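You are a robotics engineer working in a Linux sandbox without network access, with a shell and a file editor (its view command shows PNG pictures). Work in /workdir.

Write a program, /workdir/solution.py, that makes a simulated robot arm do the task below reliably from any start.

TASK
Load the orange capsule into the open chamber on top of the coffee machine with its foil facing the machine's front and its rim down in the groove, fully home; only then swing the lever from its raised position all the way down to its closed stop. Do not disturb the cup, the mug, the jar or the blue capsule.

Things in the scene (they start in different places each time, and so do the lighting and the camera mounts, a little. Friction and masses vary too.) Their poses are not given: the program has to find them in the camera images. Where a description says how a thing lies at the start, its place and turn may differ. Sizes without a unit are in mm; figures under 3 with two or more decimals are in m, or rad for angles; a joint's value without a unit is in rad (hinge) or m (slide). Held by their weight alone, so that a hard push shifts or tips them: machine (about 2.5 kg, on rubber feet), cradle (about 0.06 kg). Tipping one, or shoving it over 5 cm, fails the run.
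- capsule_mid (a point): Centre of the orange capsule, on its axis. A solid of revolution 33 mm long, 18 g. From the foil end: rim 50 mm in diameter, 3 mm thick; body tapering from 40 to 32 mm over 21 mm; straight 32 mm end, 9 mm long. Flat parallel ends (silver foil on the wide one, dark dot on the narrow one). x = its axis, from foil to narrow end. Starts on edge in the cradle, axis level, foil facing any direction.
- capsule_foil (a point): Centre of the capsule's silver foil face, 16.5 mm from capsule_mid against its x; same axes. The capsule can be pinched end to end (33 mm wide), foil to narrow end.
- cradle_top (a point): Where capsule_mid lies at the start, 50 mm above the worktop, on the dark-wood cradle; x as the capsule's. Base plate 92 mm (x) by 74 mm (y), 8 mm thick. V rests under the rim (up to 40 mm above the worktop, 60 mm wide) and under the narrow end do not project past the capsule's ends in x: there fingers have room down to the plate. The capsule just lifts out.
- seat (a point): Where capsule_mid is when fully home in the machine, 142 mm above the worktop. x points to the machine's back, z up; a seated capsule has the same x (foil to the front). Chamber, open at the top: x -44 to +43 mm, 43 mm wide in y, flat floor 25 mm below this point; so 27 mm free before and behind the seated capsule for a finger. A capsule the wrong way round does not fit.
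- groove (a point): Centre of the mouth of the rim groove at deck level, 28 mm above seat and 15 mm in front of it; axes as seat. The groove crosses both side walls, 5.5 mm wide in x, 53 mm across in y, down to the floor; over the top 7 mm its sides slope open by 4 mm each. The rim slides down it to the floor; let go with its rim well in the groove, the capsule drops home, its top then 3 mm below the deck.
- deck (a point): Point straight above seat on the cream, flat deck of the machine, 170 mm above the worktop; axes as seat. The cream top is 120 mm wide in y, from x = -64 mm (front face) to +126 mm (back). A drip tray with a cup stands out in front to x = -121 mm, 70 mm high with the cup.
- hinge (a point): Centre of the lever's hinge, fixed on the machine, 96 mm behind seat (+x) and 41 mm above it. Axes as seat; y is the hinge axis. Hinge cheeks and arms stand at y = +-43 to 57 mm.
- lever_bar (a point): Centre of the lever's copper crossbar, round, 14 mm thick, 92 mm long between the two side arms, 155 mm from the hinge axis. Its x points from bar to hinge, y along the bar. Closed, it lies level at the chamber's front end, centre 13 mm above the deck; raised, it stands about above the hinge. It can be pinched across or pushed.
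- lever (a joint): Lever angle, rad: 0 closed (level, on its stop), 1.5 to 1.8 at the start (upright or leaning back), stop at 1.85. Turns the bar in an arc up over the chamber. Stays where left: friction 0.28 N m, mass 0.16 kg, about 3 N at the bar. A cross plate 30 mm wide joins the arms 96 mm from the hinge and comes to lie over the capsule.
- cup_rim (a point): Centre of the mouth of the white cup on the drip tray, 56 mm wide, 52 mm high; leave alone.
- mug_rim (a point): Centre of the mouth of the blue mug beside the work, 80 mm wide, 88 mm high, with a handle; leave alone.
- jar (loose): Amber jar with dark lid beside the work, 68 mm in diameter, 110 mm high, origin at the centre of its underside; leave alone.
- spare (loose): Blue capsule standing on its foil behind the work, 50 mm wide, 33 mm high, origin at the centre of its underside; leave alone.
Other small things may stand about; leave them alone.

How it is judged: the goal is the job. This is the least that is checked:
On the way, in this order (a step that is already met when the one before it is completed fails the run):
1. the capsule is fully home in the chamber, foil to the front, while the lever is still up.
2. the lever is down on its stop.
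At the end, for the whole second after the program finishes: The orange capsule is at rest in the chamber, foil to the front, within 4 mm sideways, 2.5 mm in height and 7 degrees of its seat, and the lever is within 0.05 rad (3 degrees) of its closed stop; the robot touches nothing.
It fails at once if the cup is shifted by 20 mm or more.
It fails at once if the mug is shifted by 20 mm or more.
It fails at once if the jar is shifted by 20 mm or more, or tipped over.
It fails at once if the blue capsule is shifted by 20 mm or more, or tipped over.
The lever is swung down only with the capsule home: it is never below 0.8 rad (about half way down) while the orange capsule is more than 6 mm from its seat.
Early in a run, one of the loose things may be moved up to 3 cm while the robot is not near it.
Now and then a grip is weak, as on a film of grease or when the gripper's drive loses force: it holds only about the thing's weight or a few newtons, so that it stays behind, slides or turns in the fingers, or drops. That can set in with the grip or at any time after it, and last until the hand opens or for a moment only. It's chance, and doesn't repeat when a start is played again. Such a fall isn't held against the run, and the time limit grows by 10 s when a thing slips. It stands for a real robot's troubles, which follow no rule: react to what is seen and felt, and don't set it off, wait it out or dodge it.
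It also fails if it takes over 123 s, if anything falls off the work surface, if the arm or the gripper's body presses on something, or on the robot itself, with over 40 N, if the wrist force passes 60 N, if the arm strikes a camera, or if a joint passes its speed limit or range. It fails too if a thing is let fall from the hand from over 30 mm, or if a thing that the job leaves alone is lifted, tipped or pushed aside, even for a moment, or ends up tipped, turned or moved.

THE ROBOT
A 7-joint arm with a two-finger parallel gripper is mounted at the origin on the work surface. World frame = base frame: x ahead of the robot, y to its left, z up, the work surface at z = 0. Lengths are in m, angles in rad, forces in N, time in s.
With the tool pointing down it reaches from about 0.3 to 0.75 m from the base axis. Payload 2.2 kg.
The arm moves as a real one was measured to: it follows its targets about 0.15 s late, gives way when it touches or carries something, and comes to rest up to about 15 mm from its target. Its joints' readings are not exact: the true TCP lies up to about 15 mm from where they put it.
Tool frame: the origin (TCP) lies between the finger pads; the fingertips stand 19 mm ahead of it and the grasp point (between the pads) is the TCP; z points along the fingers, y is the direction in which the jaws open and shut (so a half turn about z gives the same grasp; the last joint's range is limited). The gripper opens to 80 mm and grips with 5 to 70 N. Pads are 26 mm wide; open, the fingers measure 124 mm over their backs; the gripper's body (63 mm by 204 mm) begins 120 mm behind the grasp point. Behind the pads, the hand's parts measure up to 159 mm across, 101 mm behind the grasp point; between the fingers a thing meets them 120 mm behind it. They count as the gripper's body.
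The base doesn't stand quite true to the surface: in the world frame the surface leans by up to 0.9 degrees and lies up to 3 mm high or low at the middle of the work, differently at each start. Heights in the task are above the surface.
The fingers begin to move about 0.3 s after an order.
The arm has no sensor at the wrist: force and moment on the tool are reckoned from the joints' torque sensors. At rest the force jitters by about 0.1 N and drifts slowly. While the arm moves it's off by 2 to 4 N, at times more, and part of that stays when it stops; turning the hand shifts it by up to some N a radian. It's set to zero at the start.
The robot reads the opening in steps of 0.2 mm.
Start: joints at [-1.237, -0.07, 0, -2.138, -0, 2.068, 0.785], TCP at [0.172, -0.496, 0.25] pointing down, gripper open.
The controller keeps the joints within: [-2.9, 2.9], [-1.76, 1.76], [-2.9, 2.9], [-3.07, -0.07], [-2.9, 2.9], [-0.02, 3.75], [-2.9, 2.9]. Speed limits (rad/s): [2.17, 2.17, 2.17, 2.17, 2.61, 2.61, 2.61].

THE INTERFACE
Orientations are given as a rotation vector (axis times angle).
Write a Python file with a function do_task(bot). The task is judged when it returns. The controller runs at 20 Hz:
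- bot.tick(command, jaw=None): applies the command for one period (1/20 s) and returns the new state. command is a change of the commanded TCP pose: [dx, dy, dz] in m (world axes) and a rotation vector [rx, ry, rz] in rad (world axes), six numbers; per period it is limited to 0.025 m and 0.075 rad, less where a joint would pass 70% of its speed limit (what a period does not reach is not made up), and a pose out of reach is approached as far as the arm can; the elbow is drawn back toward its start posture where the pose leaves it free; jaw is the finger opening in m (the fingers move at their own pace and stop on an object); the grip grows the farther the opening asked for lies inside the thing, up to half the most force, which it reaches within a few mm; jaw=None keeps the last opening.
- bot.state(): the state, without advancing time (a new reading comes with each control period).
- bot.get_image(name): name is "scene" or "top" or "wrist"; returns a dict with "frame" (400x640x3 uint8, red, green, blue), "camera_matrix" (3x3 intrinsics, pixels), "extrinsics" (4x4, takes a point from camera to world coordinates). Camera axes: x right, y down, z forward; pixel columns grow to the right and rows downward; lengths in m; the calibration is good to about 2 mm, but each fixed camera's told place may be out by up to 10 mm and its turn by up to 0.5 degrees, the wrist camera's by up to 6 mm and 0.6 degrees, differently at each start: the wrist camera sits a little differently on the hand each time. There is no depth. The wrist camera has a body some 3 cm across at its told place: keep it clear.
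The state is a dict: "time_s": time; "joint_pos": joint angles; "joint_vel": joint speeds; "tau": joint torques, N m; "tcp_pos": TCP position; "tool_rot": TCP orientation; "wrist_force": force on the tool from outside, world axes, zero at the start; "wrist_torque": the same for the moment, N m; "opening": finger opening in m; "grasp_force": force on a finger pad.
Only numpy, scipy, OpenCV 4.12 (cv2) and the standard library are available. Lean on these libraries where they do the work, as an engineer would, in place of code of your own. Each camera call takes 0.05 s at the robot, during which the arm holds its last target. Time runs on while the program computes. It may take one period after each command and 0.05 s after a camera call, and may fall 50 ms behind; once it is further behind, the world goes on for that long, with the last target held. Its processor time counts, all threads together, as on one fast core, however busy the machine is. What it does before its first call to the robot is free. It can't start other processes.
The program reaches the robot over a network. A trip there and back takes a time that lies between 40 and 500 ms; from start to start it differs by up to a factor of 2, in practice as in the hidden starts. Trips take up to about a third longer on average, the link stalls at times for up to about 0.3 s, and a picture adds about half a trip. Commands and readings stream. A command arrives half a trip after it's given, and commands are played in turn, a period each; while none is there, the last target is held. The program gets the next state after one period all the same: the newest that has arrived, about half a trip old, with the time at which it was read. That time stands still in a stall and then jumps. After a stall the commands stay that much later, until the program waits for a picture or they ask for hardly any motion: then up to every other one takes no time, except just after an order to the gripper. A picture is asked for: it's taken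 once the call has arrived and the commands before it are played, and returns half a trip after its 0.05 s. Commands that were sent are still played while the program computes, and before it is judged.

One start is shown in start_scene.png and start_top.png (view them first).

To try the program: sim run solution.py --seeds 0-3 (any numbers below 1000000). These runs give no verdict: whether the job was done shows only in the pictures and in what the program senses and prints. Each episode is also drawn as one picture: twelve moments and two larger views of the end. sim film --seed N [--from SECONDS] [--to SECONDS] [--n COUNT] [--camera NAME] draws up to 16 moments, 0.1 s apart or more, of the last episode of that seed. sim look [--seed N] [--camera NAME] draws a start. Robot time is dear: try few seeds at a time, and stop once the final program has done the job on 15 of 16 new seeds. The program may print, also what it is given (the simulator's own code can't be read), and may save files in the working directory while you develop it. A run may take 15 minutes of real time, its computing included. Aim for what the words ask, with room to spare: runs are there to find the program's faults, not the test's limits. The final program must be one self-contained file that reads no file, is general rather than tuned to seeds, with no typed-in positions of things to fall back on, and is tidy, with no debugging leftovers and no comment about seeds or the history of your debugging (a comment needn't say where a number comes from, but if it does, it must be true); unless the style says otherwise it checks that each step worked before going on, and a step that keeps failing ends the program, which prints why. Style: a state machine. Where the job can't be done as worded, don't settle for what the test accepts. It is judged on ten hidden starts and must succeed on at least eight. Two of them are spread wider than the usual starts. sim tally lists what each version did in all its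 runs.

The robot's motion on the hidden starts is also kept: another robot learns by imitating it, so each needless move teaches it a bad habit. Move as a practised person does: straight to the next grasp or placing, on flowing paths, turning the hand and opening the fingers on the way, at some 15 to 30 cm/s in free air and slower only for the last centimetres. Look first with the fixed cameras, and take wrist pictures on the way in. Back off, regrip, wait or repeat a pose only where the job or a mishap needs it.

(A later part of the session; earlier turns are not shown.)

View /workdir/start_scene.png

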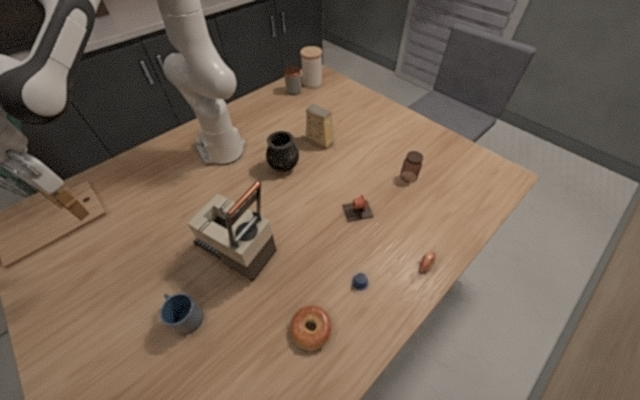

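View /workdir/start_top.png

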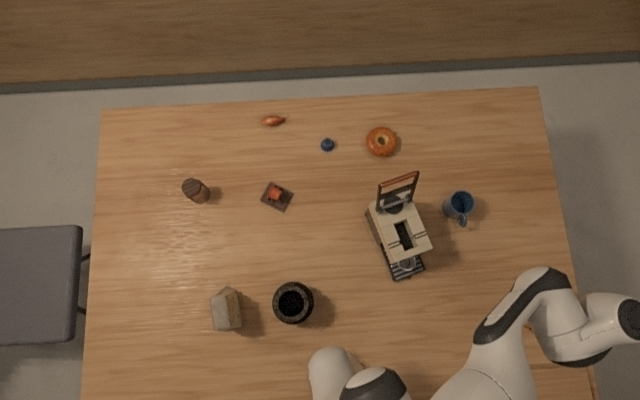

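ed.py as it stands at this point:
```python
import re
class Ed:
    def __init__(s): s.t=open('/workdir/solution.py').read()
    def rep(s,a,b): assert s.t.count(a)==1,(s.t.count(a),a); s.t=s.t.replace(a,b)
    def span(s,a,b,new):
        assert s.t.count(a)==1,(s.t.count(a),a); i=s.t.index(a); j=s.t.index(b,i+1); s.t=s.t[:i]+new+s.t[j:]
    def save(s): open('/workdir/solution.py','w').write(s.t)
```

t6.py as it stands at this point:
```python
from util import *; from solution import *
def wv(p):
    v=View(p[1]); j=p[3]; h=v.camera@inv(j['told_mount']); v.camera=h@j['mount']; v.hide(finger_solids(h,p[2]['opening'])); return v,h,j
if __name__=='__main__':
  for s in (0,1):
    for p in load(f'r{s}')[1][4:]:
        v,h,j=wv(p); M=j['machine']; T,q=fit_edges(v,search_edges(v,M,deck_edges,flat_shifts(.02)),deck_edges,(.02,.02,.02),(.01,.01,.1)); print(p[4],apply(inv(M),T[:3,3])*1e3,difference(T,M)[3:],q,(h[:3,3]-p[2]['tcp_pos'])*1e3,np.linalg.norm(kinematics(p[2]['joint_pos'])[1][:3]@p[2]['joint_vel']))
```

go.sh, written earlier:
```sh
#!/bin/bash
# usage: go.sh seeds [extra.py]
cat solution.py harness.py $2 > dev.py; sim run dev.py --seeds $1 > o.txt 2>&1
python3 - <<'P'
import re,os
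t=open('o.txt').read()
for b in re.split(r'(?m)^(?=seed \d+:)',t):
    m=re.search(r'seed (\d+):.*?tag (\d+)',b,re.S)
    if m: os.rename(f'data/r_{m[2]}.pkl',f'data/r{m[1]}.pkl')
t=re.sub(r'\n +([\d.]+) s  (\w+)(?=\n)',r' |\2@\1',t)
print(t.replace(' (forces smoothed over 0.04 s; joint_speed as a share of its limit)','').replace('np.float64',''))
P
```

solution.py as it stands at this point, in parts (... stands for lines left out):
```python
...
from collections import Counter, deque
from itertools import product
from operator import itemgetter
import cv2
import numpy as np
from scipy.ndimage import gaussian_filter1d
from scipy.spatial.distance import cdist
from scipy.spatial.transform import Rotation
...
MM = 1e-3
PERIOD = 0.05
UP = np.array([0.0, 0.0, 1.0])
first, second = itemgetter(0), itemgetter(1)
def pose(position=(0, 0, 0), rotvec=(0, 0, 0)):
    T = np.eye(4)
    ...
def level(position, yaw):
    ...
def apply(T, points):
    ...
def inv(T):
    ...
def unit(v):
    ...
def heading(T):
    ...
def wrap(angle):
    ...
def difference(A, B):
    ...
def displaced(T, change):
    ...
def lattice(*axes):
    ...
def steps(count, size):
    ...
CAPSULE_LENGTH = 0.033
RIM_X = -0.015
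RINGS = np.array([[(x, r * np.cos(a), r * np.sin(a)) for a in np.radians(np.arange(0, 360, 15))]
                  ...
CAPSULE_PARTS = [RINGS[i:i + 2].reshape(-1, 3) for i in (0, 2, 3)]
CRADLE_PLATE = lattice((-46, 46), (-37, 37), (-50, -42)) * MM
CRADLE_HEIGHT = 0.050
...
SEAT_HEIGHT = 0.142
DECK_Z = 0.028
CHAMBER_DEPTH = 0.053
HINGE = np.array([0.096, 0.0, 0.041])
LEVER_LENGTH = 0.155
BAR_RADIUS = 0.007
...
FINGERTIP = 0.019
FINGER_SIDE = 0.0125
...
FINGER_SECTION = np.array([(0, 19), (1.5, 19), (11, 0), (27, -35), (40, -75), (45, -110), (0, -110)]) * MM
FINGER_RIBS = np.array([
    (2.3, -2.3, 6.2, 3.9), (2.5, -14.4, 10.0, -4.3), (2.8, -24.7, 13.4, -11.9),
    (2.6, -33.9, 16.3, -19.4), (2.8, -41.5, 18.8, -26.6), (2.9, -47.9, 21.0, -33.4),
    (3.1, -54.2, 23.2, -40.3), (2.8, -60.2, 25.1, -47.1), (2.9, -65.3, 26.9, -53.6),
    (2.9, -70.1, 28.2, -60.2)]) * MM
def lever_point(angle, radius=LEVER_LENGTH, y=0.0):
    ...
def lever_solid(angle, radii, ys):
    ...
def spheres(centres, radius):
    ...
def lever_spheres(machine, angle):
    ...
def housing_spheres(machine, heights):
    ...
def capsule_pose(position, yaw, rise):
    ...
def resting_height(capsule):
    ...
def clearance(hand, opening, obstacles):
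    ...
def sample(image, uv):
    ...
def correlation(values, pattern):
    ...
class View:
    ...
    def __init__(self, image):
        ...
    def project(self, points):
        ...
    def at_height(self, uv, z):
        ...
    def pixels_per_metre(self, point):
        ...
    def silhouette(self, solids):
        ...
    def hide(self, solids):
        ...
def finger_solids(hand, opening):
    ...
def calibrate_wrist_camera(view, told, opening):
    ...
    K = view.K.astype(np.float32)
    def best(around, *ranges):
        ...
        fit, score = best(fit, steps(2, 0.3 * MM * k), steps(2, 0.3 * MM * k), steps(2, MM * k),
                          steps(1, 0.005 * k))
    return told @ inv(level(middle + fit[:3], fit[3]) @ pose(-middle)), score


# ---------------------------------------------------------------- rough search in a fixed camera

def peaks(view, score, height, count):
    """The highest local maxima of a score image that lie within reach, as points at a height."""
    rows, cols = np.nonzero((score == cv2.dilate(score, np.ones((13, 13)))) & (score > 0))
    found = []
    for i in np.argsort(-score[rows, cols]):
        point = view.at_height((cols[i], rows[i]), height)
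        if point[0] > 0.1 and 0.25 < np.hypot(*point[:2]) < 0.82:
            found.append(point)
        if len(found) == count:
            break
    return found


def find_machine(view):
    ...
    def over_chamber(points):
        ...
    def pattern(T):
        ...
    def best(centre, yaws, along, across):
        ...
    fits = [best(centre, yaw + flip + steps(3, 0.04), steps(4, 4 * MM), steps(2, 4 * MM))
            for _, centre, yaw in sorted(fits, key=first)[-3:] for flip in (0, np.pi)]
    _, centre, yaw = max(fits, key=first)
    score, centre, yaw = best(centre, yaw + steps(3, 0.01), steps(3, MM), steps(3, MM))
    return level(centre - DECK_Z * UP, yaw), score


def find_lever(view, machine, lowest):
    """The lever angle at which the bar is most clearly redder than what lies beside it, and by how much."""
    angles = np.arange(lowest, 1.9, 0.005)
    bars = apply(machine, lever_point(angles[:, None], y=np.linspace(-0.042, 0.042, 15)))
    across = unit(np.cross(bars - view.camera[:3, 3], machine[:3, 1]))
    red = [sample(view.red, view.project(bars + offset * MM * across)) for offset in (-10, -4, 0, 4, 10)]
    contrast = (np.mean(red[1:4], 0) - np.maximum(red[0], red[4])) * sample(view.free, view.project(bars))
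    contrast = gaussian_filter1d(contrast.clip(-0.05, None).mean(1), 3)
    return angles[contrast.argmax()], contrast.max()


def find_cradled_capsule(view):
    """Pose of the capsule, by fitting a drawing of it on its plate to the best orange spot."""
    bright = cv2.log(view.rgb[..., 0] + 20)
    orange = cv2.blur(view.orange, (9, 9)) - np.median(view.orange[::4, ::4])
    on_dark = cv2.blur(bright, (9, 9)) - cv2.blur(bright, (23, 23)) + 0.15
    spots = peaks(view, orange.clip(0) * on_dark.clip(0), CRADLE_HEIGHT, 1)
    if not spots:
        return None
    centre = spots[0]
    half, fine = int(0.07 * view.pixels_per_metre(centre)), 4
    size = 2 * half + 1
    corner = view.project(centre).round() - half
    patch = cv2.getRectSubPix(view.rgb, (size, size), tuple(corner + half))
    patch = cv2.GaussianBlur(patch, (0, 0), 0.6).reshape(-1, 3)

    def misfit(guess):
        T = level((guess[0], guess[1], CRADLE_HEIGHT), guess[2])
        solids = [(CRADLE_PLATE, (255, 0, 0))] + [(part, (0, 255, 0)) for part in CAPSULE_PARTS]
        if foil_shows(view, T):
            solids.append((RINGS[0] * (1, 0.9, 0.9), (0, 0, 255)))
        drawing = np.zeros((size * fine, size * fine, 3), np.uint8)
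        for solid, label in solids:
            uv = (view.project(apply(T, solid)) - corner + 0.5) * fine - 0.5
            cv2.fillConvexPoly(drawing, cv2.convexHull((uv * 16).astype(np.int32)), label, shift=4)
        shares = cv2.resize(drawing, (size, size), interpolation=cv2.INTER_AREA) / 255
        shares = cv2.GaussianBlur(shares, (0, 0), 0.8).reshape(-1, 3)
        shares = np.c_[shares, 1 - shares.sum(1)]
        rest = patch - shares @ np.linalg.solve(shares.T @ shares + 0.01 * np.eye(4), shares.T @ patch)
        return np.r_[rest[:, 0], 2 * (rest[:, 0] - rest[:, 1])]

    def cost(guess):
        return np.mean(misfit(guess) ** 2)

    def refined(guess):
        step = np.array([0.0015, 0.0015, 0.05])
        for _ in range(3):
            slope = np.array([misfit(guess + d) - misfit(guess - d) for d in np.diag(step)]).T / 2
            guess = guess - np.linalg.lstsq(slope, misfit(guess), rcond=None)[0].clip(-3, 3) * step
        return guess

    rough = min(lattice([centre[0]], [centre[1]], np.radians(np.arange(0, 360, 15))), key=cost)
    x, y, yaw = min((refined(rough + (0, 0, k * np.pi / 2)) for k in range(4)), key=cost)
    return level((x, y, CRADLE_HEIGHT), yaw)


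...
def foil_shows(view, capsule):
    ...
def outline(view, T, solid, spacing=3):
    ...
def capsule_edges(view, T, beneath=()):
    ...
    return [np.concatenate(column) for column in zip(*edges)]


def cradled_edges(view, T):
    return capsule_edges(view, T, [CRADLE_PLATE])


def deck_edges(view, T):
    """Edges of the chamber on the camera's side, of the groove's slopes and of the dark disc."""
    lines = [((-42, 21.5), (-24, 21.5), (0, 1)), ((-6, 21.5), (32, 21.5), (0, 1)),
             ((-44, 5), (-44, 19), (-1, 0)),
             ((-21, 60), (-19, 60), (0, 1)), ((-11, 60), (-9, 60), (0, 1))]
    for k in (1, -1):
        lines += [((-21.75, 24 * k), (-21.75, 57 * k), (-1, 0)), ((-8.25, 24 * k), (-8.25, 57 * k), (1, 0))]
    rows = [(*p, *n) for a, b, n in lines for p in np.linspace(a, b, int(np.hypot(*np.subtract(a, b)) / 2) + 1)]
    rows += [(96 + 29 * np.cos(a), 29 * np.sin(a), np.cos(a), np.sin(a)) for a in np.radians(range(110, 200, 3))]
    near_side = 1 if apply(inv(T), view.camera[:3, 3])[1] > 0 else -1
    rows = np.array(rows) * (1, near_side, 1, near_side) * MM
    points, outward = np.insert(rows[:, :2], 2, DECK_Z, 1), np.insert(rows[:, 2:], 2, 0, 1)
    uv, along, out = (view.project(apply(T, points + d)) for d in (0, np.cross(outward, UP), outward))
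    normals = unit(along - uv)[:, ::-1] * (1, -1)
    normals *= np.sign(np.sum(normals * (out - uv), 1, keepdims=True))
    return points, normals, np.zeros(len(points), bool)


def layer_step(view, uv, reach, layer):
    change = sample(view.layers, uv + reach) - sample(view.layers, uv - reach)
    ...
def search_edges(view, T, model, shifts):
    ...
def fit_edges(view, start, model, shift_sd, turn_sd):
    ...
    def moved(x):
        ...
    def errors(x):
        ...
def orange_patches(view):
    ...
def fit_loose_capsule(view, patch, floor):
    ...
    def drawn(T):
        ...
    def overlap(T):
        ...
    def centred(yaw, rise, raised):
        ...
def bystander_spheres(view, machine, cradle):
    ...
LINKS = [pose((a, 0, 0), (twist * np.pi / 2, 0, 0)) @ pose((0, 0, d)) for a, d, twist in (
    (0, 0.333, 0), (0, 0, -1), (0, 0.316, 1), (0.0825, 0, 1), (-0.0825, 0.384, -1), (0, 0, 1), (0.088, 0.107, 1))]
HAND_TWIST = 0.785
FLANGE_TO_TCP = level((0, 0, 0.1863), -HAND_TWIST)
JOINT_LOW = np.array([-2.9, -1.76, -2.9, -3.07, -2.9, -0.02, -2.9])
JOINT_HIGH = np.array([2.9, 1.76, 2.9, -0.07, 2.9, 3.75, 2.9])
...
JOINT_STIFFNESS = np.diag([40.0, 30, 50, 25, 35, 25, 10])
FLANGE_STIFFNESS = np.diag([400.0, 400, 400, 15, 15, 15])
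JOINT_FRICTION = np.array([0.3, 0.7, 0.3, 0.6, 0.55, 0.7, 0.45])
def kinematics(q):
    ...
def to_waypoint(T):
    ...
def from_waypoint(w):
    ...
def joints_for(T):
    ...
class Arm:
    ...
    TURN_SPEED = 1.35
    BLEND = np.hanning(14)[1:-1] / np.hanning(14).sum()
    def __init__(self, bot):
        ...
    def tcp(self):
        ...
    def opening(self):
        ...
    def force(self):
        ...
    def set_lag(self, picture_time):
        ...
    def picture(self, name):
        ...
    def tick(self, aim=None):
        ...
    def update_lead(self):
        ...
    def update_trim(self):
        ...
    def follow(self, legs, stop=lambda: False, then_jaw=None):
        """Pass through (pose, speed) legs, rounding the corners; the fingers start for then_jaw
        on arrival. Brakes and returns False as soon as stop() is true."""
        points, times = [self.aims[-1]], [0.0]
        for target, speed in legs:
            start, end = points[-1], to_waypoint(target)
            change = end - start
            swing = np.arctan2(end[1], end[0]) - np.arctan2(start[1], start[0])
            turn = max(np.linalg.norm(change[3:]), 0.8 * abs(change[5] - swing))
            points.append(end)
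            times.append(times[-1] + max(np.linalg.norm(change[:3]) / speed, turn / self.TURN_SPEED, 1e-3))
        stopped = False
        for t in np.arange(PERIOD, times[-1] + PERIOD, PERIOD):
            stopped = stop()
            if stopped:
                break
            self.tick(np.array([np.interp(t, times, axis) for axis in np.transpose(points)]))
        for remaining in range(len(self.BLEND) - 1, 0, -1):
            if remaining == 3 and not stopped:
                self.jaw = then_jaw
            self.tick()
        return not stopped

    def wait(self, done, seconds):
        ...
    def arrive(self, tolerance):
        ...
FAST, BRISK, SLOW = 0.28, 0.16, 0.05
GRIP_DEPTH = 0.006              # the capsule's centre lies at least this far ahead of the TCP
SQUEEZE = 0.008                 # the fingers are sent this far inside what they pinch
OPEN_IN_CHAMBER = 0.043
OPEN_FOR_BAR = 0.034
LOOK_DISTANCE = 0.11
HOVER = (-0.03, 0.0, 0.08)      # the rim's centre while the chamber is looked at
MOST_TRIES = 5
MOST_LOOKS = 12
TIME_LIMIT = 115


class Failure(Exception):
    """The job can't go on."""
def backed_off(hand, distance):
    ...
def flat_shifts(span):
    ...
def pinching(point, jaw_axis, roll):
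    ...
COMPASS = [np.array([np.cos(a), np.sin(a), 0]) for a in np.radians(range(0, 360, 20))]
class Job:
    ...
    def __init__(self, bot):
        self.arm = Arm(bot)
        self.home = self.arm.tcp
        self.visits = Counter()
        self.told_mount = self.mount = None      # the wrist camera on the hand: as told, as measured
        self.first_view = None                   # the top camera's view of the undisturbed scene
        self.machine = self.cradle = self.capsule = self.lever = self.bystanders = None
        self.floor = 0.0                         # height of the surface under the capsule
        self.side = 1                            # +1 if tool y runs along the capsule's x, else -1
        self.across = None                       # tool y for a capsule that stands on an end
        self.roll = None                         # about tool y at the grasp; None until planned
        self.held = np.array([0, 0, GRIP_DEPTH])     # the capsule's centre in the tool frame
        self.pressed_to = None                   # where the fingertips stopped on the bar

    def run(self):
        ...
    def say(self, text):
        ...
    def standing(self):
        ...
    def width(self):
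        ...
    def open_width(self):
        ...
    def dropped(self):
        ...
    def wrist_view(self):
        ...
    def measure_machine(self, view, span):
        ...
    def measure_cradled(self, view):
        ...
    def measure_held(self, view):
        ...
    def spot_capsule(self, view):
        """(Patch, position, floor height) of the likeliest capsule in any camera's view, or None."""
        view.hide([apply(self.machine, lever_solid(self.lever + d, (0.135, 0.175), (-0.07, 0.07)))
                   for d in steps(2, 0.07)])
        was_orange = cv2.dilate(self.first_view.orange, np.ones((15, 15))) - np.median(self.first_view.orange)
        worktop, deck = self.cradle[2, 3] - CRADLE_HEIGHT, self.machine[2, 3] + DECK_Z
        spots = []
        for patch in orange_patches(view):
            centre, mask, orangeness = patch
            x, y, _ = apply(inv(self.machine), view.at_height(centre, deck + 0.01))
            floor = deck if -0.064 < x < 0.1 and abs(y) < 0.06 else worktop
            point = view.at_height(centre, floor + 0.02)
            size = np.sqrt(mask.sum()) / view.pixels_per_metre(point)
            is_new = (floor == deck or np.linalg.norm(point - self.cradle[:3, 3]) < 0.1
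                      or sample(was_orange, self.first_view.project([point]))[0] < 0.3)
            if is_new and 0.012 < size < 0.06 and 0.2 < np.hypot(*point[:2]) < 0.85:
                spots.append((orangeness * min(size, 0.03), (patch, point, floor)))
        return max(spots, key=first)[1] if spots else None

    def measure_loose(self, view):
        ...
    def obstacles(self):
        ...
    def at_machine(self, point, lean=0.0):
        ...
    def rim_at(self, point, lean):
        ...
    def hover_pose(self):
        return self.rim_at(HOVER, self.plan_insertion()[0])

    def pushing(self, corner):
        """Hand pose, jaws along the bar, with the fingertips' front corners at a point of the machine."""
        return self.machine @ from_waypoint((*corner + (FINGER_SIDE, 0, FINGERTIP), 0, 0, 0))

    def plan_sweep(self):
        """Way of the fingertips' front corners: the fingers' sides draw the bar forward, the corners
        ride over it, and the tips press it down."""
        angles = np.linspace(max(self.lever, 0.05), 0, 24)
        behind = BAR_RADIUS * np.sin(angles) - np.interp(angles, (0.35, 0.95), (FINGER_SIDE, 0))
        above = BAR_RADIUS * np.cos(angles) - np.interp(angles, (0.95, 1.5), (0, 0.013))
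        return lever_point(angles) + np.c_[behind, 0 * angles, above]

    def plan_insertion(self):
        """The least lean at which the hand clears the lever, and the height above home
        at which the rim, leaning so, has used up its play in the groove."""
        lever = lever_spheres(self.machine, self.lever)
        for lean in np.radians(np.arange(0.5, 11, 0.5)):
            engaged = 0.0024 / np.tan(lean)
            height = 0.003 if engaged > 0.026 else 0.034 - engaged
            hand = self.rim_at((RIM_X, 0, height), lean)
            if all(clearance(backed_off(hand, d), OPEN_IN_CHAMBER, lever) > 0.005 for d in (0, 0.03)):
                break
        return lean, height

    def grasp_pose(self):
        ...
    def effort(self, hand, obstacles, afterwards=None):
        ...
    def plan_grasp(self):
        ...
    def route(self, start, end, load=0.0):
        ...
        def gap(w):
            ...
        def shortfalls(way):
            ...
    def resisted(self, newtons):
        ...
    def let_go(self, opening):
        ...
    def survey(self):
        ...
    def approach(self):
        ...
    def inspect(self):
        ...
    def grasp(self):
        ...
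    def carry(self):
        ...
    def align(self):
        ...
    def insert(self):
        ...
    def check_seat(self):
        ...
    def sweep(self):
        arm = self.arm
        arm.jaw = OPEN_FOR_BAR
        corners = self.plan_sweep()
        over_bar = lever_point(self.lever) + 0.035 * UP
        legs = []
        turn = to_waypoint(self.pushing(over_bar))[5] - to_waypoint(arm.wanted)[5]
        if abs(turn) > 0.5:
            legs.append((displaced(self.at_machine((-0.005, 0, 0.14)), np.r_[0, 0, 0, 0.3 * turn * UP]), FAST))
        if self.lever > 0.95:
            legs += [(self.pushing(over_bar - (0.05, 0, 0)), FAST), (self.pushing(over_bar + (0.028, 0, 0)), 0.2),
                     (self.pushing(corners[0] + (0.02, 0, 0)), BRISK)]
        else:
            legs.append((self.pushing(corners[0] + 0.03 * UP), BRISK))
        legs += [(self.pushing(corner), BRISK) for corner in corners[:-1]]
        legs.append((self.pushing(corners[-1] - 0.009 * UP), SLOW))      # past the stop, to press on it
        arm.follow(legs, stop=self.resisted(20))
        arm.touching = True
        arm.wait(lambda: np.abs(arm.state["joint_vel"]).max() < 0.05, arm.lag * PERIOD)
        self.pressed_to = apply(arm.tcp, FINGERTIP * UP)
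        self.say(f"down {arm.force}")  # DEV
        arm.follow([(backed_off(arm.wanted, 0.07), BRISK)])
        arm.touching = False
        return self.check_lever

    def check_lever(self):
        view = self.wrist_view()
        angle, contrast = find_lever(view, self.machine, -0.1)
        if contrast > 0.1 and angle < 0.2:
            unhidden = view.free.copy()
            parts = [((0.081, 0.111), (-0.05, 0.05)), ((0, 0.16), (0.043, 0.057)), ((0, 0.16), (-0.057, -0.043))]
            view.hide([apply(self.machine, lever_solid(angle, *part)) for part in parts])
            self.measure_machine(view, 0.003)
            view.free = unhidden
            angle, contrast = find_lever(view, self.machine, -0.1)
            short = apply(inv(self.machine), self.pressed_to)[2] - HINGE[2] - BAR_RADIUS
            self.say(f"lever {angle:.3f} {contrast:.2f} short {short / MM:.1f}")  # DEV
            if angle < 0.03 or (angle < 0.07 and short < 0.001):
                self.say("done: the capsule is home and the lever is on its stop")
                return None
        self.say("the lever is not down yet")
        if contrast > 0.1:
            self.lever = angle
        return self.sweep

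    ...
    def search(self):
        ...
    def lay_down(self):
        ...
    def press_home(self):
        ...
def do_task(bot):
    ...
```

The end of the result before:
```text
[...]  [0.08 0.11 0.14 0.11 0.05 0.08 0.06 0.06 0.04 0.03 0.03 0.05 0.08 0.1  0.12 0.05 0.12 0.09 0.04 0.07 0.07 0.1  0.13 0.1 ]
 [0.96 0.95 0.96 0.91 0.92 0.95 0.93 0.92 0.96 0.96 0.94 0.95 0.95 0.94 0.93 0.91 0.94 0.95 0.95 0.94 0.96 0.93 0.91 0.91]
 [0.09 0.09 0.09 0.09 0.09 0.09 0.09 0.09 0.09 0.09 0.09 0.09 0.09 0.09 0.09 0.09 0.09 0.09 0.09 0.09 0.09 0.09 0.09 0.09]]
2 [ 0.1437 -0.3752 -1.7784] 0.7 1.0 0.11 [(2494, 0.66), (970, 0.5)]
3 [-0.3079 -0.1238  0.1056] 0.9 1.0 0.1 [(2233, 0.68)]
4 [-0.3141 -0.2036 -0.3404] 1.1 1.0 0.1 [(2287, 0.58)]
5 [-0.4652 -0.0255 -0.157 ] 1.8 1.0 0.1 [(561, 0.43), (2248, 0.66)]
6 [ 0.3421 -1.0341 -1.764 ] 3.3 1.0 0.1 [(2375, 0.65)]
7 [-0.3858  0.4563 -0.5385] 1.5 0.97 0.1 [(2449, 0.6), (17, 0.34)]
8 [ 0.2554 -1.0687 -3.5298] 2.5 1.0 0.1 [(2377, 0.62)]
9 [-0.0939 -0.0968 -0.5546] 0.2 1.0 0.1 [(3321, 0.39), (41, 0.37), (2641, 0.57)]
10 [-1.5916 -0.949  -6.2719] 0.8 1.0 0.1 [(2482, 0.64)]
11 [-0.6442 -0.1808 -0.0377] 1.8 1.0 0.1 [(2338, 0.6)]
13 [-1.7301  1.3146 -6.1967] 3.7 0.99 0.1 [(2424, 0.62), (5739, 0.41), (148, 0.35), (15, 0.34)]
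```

```bash
cd /workdir; python3 - <<'E'
from ed import *
e=Ed()
e.span("def find_lever","def find_cradled",'''def find_lever(view, machine, lowest):
    """The lever angle that best shows a copper bar between two dark arms, and how clearly it does."""
    angles = np.arange(lowest, 1.9, 0.005)
    bars = apply(machine, lever_point(angles[:, None], y=np.linspace(-0.042, 0.042, 15)))
    across = unit(np.cross(bars - view.camera[:3, 3], machine[:3, 1]))
    copper = (view.red - np.median(view.red[::4, ::4])).clip(-0.1, 0.3)
    red = [sample(copper, view.project(bars + offset * MM * across)) for offset in (-11, -4, 0, 4, 11)]
    contrast = (np.mean(red[1:4], 0) - 0.6 * np.maximum(red[0], red[4])) * sample(view.free, view.project(bars))
    arms = view.project(apply(machine, lever_point(angles[:, None], 0.145, (-0.052, -0.049, 0.049, 0.052))))
    missing = (sample(view.layers[..., 0], arms) - 2.5).clip(0, 1).mean(1)
    score = gaussian_filter1d(contrast.clip(-0.05, None).mean(1) * (1 - 0.5 * missing), 3)
    return angles[score.argmax()], score.max()


''')
e.t=e.t.replace("contrast > 0.1","contrast > 0.07")
e.save()
E
python3 - <<'E'
from t6 import *
import solution
G=solution.gaussian_filter1d; last=[]
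solution.gaussian_filter1d=lambda *a,**k:(last.append(G(*a,**k)),last[-1])[1]
o=[]
for s in range(24):
    v=View(load(f's{s}')['top']); M,sc=find_machine(v); a,c=find_lever(v,M,1.4); A=np.arange(1.4,1.9,.005); o.append((a,c,last[-1][abs(A-a)>.07].max()))
print(np.array(o).T.round(2))
E
cat > drop.py <<'E'

_t=_Rec.tick
def _tick(s,c,jaw=None):
    if not hasattr(s,'k'):
        s.rng=np.random.default_rng(int(abs(s.pics[0][1]["extrinsics"][0][3])*1e9)); s.k=int(s.rng.integers(*_WHEN[1:])); s.n=-1
    if s.notes[-1][1]==_WHEN[0] or s.n>=0: s.n+=1
    if s.n==s.k: jaw=0.0345; print('    DROP at',s.k)
    if s.n==s.k+4: jaw=0.025
    return _t(s,c,jaw)
_Rec.tick=_tick
E
(cat drop.py; echo "_WHEN=('carry',0,36)") > x.py; ./go.sh 14-17 x.py | grep -v drawn
```

```text
[[1.71 1.55 1.53 1.49 1.66 1.75 1.6  1.68 1.69 1.77 1.62 1.74 1.61 1.8  1.54 1.57 1.71 1.61 1.67 1.61 1.76 1.64 1.74 1.67]
 [0.17 0.17 0.18 0.15 0.09 0.15 0.11 0.12 0.1  0.12 0.11 0.11 0.16 0.16 0.17 0.11 0.18 0.15 0.13 0.15 0.16 0.16 0.18 0.14]
 [0.03 0.02 0.05 0.02 0.06 0.02 0.03 0.03 0.01 0.05 0.02 0.   0.04 0.04 0.01 0.01 0.03 0.02 0.04 0.02 0.03 0.   0.05 0.07]]
seed 14: ran (39.26 s, 0.56 s of it while the program computed)
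  peaks: {'wrist_N': 18.41, 'joint_speed': 0.7}
  printed: |survey@0.00
      0.62 s  lag 8 match 0.86 score 0.93 lever 1.545 |approach@0.62 |inspect@3.37
      3.80 s  capsule [(1.0), (0.43)] [  7.4 -18.8   7.6 -26.3 -14.9 -23.8] |grasp@3.80
      5.91 s  grasped [-0.  -0.8  4.3] side -1 roll 0.00 0.0312 |carry@5.91
        DROP at 17 |search@8.12
      9.48 s  spot wrist [589.1  17.3  27.6] |inspect@10.80
     11.19 s  loose [584.4  17.7  24.7] rise -21 yaw -118 gap -3.6 1.00 |approach@11.19 |inspect@12.32
     12.70 s  loose [581.5  17.   24.6] rise -17 yaw -118 gap -3.1 1.00 |grasp@12.70
     14.73 s  grasped [-2.   0.2 13.9] side 1 roll 0.00 0.0336 |carry@14.73 |align@17.43
     17.82 s  held [-4.5  0.2 14.5] [-2.   0.  13.9] 1.00
     17.82 s  machine [ 5.8 10.7 -2.2 -2.6 -1.2  4. ] 0.87 |insert@17.82
     19.57 s  in [-1.  -0.4  3.6 -0.9  7.9  1.9] lean 7.5 h 0.016 reached 0.0213 |check_seat@21.13
     21.68 s  machine [ 0.5 -0.1 -0.2  1.3 -7.8 -9.4] 0.96
     21.68 s  seat [0.7 0.8 1.4] 0.97 |sweep@21.68
     26.12 s  down [-1.2  0.4  7.7] |check_lever@27.12
     27.55 s  machine [ 0.2 -1.4 -6.5 -2.9  9.8  1.6] 0.84
     27.55 s  lever 0.055 0.18 short 2.1
     27.55 s  the lever is not down yet |sweep@27.55
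     28.75 s  down [-2.8 -3.  12.8] |check_lever@29.75
     30.15 s  machine [-0.3  0.3 -1.9 -0.7 -2.6  2. ] 0.83
     30.15 s  lever 0.065 0.19 short 2.4
     30.15 s  the lever is not down yet |sweep@30.15
     31.27 s  down [-3.1 -2.3 14.4] |check_lever@32.29
     32.67 s  machine [-0.1 -0.2  0.4  0.9  0.9 -3.9] 0.88
     32.67 s  lever 0.060 0.18 short 1.2
     32.67 s  the lever is not down yet |sweep@32.67
     33.83 s  down [-4.8 -1.7 14.4] |check_lever@34.83
     35.26 s  machine [ 0.  -0.1 -0.1 -0.   0.2  0.5] 0.87
     35.26 s  lever 0.060 0.18 short 1.8
     35.26 s  the lever is not down yet |sweep@35.26
     36.42 s  down [-3.6 -1.1 14.4] |check_lever@37.43
     37.86 s  machine [ 0.   0.1 -0.1  0.2 -0.9  0.4] 0.87
     37.86 s  lever 0.060 0.17 short 1.3
     37.86 s  the lever is not down yet
    Stopped: 'sweep' keeps having to be repeated
    tag 9083030
seed 15: ran (40.08 s, 0.83 s of it while the program computed)
  peaks: {'wrist_N': 15.24, 'joint_speed': 0.68}
  printed: |survey@0.00
      0.81 s  lag 9 match 0.87 score 0.91 lever 1.570 |approach@0.81 |inspect@4.04
      4.56 s  capsule [(1.0), (0.49)] [  9.7  -9.2   2.7  10.7 -11.3  14.2] |grasp@4.56
      6.85 s  grasped [ 1.5 -0.2  4.9] side 1 roll 0.00 0.0312 |carry@6.85
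        DROP at 24 |align@8.96 |search@9.71
     11.74 s  spot top [736.2  65.5  22.7] |inspect@14.16
     14.63 s  loose [750.2  50.8  23. ] rise -20 yaw -171 gap -0.5 1.00 |approach@14.63 |inspect@15.79
     16.31 s  loose [747.6  57.9  28.4] rise -19 yaw -170 gap 5.3 1.00 |grasp@16.31
     18.44 s  grasped [ 0.4 -1.9  7.4] side -1 roll -0.17 0.0328 |carry@18.44 |align@22.16
     22.71 s  held [ 3.9  0.5 10. ] [ 0.4 -0.   7.4] 1.00
     22.71 s  machine [-3.8 -2.6 -2.1 -3.  -5.2 -9.1] 0.96 |insert@22.71
     24.50 s  in [-0.3  0.1  3.6  1.6  2.6 -3.7] lean 6.5 h 0.013 reached 0.0182 |check_seat@26.15
     26.67 s  machine [-0.3  0.1  0.6  0.7  1.3  2.7] 0.98
     26.67 s  seat [ 1.2 -0.7 -0.1] 0.97 |sweep@26.67
     31.37 s  down [ 7.  -0.8  2.8] |check_lever@32.33
     32.92 s  the lever is not down yet |sweep@32.92
     34.33 s  down [-5.2  1.7 10.7] |check_lever@35.33
     35.95 s  machine [-6.1 -1.1 -7.2  3.   6.  -0.6] 0.97
     35.95 s  lever 0.045 0.19 short 1.5
     35.95 s  the lever is not down yet |sweep@35.95
     37.15 s  down [-5.   1.6 14.7] |check_lever@38.15
     38.61 s  machine [ 0.4 -0.1  1.  -0.8 -1.9 -1.2] 0.92
     38.61 s  lever 0.050 0.19 short -1.0
     38.61 s  done: the capsule is home and the lever is on its stop
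    tag 3768845
seed 16: ran (30.32 s, 0.45 s of it while the program computed)
  peaks: {'wrist_N': 2.15, 'joint_speed': 0.6}
  printed: |survey@0.00
      0.95 s  lag 10 match 0.87 score 0.94 lever 1.710 |approach@0.95 |inspect@3.93
      4.52 s  capsule [(0.99), (0.46)] [ 15.2   0.6   9.4 -21.4 -15.8  41.7] |grasp@4.52
      6.67 s  grasped [1.8 0.7 4.3] side -1 roll 0.00 0.0312 |carry@6.67
        DROP at 32 |align@9.60 |search@10.25
     13.12 s  spot scene [-253.2  575.3   29.4] |inspect@16.95
     17.49 s  the capsule is not where it was expected |search@17.49
     19.15 s  spot scene [-256.6  585.9   29.4] |inspect@19.75
     20.32 s  the capsule is not where it was expected |search@20.32
     22.02 s  spot scene [-253.   584.5   29.4] |inspect@22.59
     23.16 s  the capsule is not where it was expected |search@23.16
     24.79 s  spot scene [-253.3  584.6   29.4] |inspect@25.44
     26.00 s  the capsule is not where it was expected |search@26.00
     27.65 s  spot scene [-252.4  585.1   29.4] |inspect@28.28
     28.83 s  the capsule is not where it was expected
    Stopped: 'search' keeps having to be repeated
    tag 7402959
seed 17: ran (33.0 s, 0.5 s of it while the program computed)
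  peaks: {'wrist_N': 9.9, 'joint_speed': 0.5}
  printed: |survey@0.00
      0.68 s  lag 8 match 0.91 score 0.95 lever 1.610 |approach@0.68 |inspect@4.12
      4.53 s  capsule [(1.0), (0.43)] [ 21.  -10.1   8.9   5.1 -27.1 -20.4] |grasp@4.53
      6.58 s  grasped [ 1.  -1.2  4.3] side -1 roll 0.00 0.0322 |carry@6.58
        DROP at 9 |search@8.59
     10.56 s  spot top [509.9 143.3  28.9] |inspect@12.06
     12.47 s  loose [535.8 131.9  29.8] rise -20 yaw -173 gap 0.2 1.00 |approach@12.47 |inspect@14.79
     15.41 s  loose [535.4 136.2  26.8] rise -18 yaw -172 gap -2.5 1.00 |grasp@15.41
     17.48 s  grasped [-0.5 -1.7 12.8] side -1 roll 0.00 0.0320 |carry@17.48 |align@20.88
     21.27 s  held [ 1.1  0.4 12.4] [-0.5 -0.  12.8] 1.00
     21.27 s  machine [-4.  -9.4 -4.   0.  -2.  17.3] 0.99 |insert@21.27
     23.29 s  in [-0.2  0.7  3.4  1.7  2.   0.6] lean 4.5 h 0.003 reached 0.0076 |check_seat@24.93
     25.36 s  machine [-0.5 -0.  -0.5  0.6 -0.5  2. ] 1.00
     25.36 s  seat [ 0.9 -2.   1.4] 1.00 |sweep@25.36
     30.10 s  down [-2.4  0.2 10.6] |check_lever@31.10
     31.58 s  machine [-0.2 -1.5 -0.  -2.1  1.6 -1.6] 1.00
     31.58 s  lever 0.010 0.26 short -3.5
     31.58 s  done: the capsule is home and the lever is on its stop
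    tag 9060669
4 run
```

```bash
cd /workdir; python3 - <<'E'
from t6 import *
ims=[]
p=load('r14')[1]; v,h,j=wv(p[-1]); ims.append(overlay(v,j['machine'],deck_edges,2,319,199,(0.01,0,.028)))
k=[x for x in p if x[4]=='check_seat'][0]; l=[x for x in p if x[4]=='check_lever'][0]; v,h,j=wv(k); ims.append(overlay(v,l[3]['machine'],deck_edges,2,319,199,(0.03,0,.028))); ims.append(l[1]['frame'])
p=load('r15')[1]; ims+=[x[1]['frame'] for x in p if x[4]=='check_lever'][:2]; v,h,j=wv(p[-1]); ims.append(overlay(v,j['machine'],deck_edges,2,319,199,(0.01,0,.028)))
p=load('r16')[1]; ims+=[x[1]['frame'] for x in p if x[4]=='search'][:6]
grid(ims,3)
E
```

View /workdir/m.png

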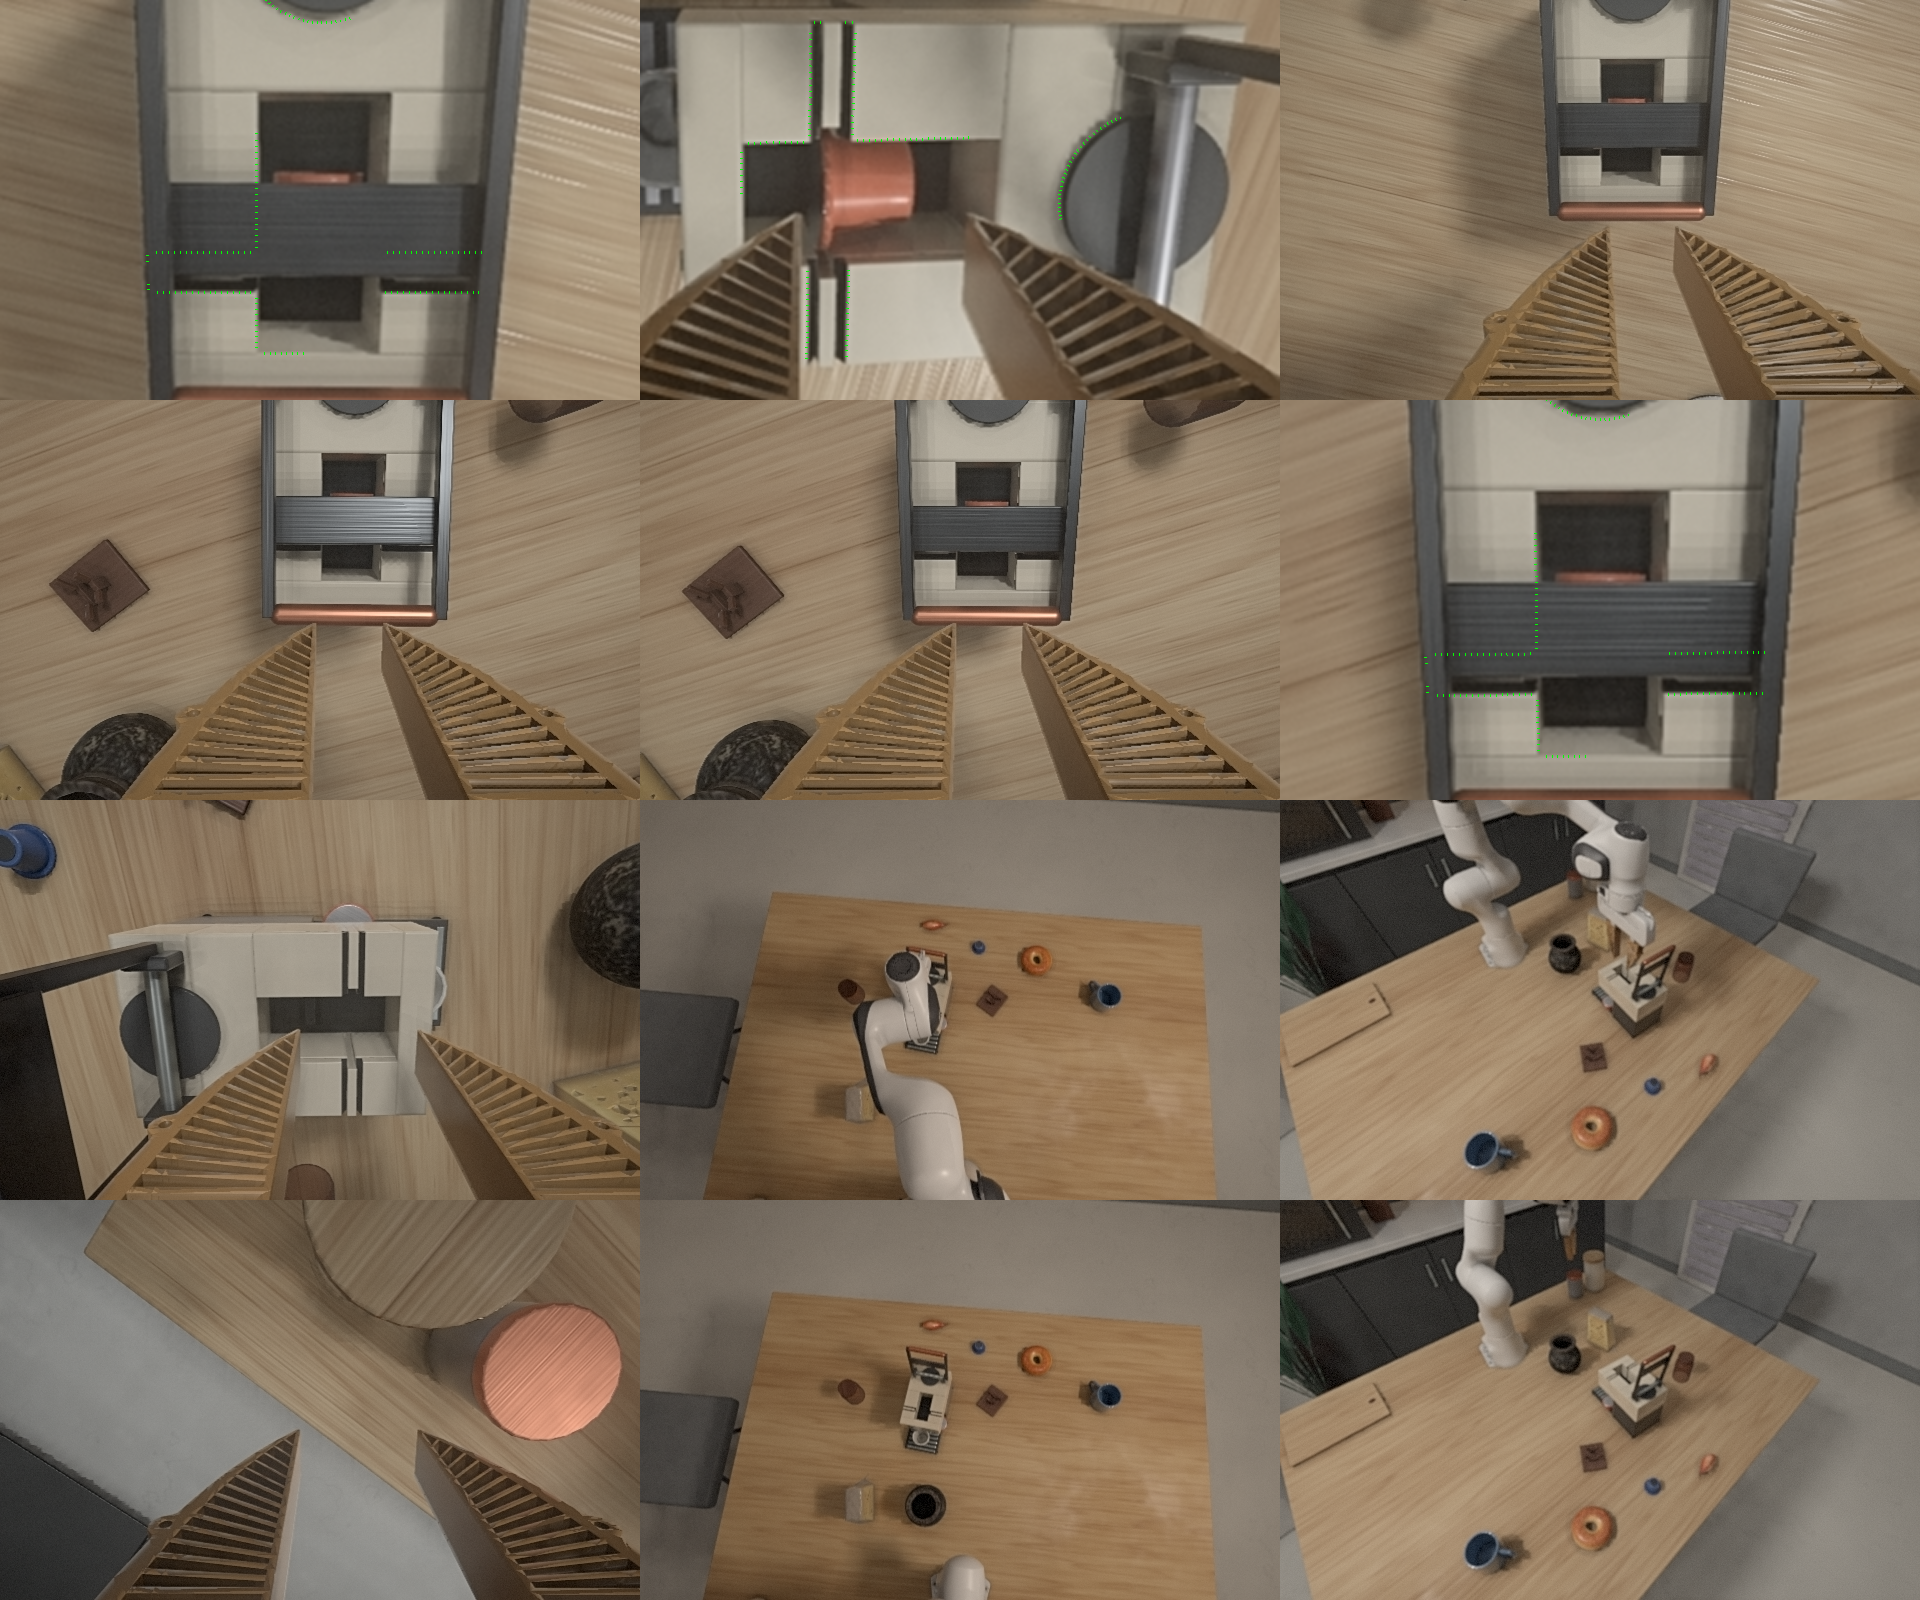

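```bash
cd /workdir; python3 - <<'E'
from ed import *
e=Ed()
e.span("    def plan_sweep","    def plan_insertion",'''    def plan_sweep(self):
        """Way of the fingertips' front corners: the fingers' sides draw the bar forward on the level
        until it ducks under them, then the tips press it down along its arc."""
        angles = np.linspace(np.clip(self.lever, 0.05, DUCKING_ANGLE), 0, 16)
        overlap = np.interp(angles, (0.6, DUCKING_ANGLE), (FINGER_SIDE, 0.005))
        return lever_point(angles) + BAR_RADIUS * UP - np.outer(overlap, (1, 0, 0))

''')
e.rep("MOST_TRIES = 5","DUCKING_ANGLE = 1.04            # the bar's top is then 14 mm below its centre's highest point\nMOST_TRIES = 5")
e.span("        if self.lever > 0.95","        else:",'''        if self.lever > DUCKING_ANGLE:
            behind = over_bar + (0.028, 0, 0)
            legs += [(self.pushing(over_bar - (0.05, 0, 0)), FAST), (self.pushing(behind), 0.2),
                     (self.pushing(np.r_[behind[:2], corners[0, 2]]), BRISK)]
''')
e.rep("0.8 * abs(change[5]","0.9 * abs(change[5]")
e.span("def deck_edges","    points, outward",'''def deck_edges(view, T):
    """Edges of the chamber on the camera's sides of it, of the groove's dark slopes and of the dark disc."""
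    eye = apply(inv(T), view.camera[:3, 3])
    lines = [((-42, 21.5), (-24, 21.5), (0, 1)), ((-6, 21.5), (32, 21.5), (0, 1)),
             ((-44, 0), (-44, 19), (-1, 0))]
    if eye[0] > 0:
        lines.append(((43, -15), (43, 19), (1, 0)))
    for k in (1, -1):
        lines += [((-21.75, 24 * k), (-21.75, 57 * k), (-1, 0)), ((-8.25, 24 * k), (-8.25, 57 * k), (1, 0)),
                  ((-15 + 4 * k, 60), (-15 + 6 * k, 60), (0, 1))]
    rows = [(*p, *n) for a, b, n in lines for p in np.linspace(a, b, int(np.hypot(*np.subtract(a, b)) / 2) + 1)]
    rows += [(96 + 29 * np.cos(a), 29 * np.sin(a), np.cos(a), np.sin(a)) for a in np.radians(range(110, 200, 4))]
    near_side = 1 if eye[1] > 0 else -1
    rows = np.array(rows) * (1, near_side, 1, near_side) * MM
''')
e.rep("            parts = [((0.081, 0.111), (-0.05, 0.05)), (","            parts = [((0.081, 0.111), (-0.05, 0.05)), ((0, 0.04), (-0.05, 0.05)),\n                     (")
e.rep("0.012 < size < 0.06 and 0.2 < np.hypot(*point[:2]) < 0.85","0.012 < size < 0.06 and within_reach(point)")
e.rep("point[0] > 0.1 and 0.25 < np.hypot(*point[:2]) < 0.82","within_reach(point)")
e.rep("def peaks(",'''def within_reach(point):
    return point[0] > 0.15 and 0.25 < np.hypot(*point[:2]) < 0.83


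def peaks(''')
e.save()
E
cat > t7.py <<'E'
from t6 import *
import solution
class FakeArm:
    def __init__(s,p): s.p=p; s.state=p[2]; s.opening=p[2]['opening']
    def picture(s,n): return View(s.p[1])
def job(p):
    j=Job.__new__(Job); vars(j).update(p[3]); j.arm=FakeArm(p); j.visits=Counter(insert=1); return j
if __name__=='__main__':
  np.set_printoptions(precision=1)
  for s in (2,3,4,5,6,7,8,9,10,11,13,14,15,17):
    for p in [p for p in load(f'r{s}')[1] if p[4]=='check_lever'][:2]:
        j=job(p); print(s,end=' '); j.say=lambda t:print(t[:60],end=' | ')
        if 'pressed_to' not in p[3]: j.pressed_to=min((apply(pose(l[3]['tcp_pos'],l[3]['tool_rot']),FINGERTIP*UP) for l in load(f'r{s}')[0][-40:]),key=lambda x:x[2])
        j.check_lever(); print()
  # friction scale
  A=[];b=[]
  for s in (2,3,4,5,6,7,8,9,10,11,13,14,17):
    log=load(f'r{s}')[0]; q=np.array(log[0][3]['joint_pos']); sl=np.zeros(7)
    for i,l in enumerate(log):
        tcp,J,fJ=kinematics(q); P=np.linalg.pinv(J); mv=P@difference(l[0],tcp)-.035*q[2]*(np.eye(7)-P@J)[2]; q=q+mv; sl=(sl+mv/.002).clip(-1,1)
        if 5<i<len(log)-50 and np.linalg.norm(difference(log[i+2][0],log[i-2][0])[:3])<.001:
            st=log[i+9][3]; A.append(J@np.linalg.solve(JOINT_STIFFNESS+fJ.T@FLANGE_STIFFNESS@fJ,np.c_[np.diag(sl),np.eye(7)])*np.array([1,1,1,.15,.15,.15])[:,None]); b.append(difference(l[1],pose(st['tcp_pos'],st['tool_rot']))*[1,1,1,.15,.15,.15])
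  A=np.vstack(A);b=np.concatenate(b); np.set_printoptions(precision=2)
  x=np.linalg.lstsq(A,b,rcond=1e-2)[0]; print(x, (b-A@x).reshape(-1,6).std(0)*1e3,np.sqrt(((b-A[:,:7]@JOINT_FRICTION).reshape(-1,6)**2).mean(0))*1e3,b.reshape(-1,6).std(0)*1e3)
E
python3 t7.py
```

```text
2 machine [-0.1 -2.4  0.9 -0.9  2.4 -4.1] 1.00 | lever 0.010 0.26 short -4.6 | done: the capsule is home and the lever is on its stop | 
3 machine [ 1.5 -0.7 -2.   1.5 14.2  0.6] 0.96 | lever 0.035 0.25 short -4.2 | done: the capsule is home and the lever is on its stop | 
4 machine [-0.7  0.   3.9  1.9  6.4 -2.6] 0.98 | lever -0.060 0.17 short -7.1 | done: the capsule is home and the lever is on its stop | 
5 machine [ 0.9  0.6  1.   0.3  6.7 -0.1] 1.00 | lever 0.010 0.27 short -5.7 | done: the capsule is home and the lever is on its stop | 
6 machine [-0.7 -0.3  3.3  1.9  5.1 -4.8] 0.84 | lever -0.005 0.22 short -7.0 | done: the capsule is home and the lever is on its stop | 
7 machine [-0.1  2.3  6.2  0.9  5.5  1.6] 1.00 | lever 0.015 0.22 short -6.4 | done: the capsule is home and the lever is on its stop | 
8 machine [-2.1 -1.2 -6.1  0.1  2.9 -3.1] 0.84 | lever 0.020 0.25 short 2.3 | done: the capsule is home and the lever is on its stop | 
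9 machine [ 1.8  0.4  3.  -1.7  2.5 -3.4] 1.00 | lever 0.010 0.16 short -5.2 | done: the capsule is home and the lever is on its stop | 
10 machine [-2.2 -0.9 -7.7  1.6  0.5 -4.5] 0.78 | lever 0.040 0.23 short 4.5 | the lever is not down yet | 
11 machine [-2.1 -0.7 -7.3  5.2 13.9  3.2] 0.92 | lever 0.040 0.20 short 1.4 | the lever is not down yet | 
13 machine [ 0.7 -0.6  1.1  0.8  4.4 -2.6] 1.00 | lever 0.010 0.23 short -4.3 | done: the capsule is home and the lever is on its stop | 
14 machine [ 1.5 -1.1  0.5  1.6  6.7 -6.7] 1.00 | lever 0.030 0.19 short -4.7 | done: the capsule is home and the lever is on its stop | 
14 machine [  1.3   0.2   5.1   2.3  -1.9 -18.2] 1.00 | lever 0.035 0.19 short -4.7 | done: the capsule is home and the lever is on its stop | 
15 the lever is not down yet | 
15 machine [-4.7 -1.8  0.6  1.3  0.9 -3.2] 1.00 | lever 0.020 0.19 short -6.0 | done: the capsule is home and the lever is on its stop | 
17 machine [-0.  -1.5  1.4 -1.3  0.7 -3. ] 1.00 | lever 0.005 0.26 short -4.8 | done: the capsule is home and the lever is on its stop | 
[ 0.68  0.66  0.88  0.26  0.71  0.77  0.41 -0.06 -0.62 -0.02  0.21  0.1   0.17  0.03] [1.28 1.03 2.38 1.21 0.98 1.4 ] [2.2  1.03 3.18 1.24 1.34 1.46] [2.31 1.35 2.72 1.34 1.9  2.01]
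```

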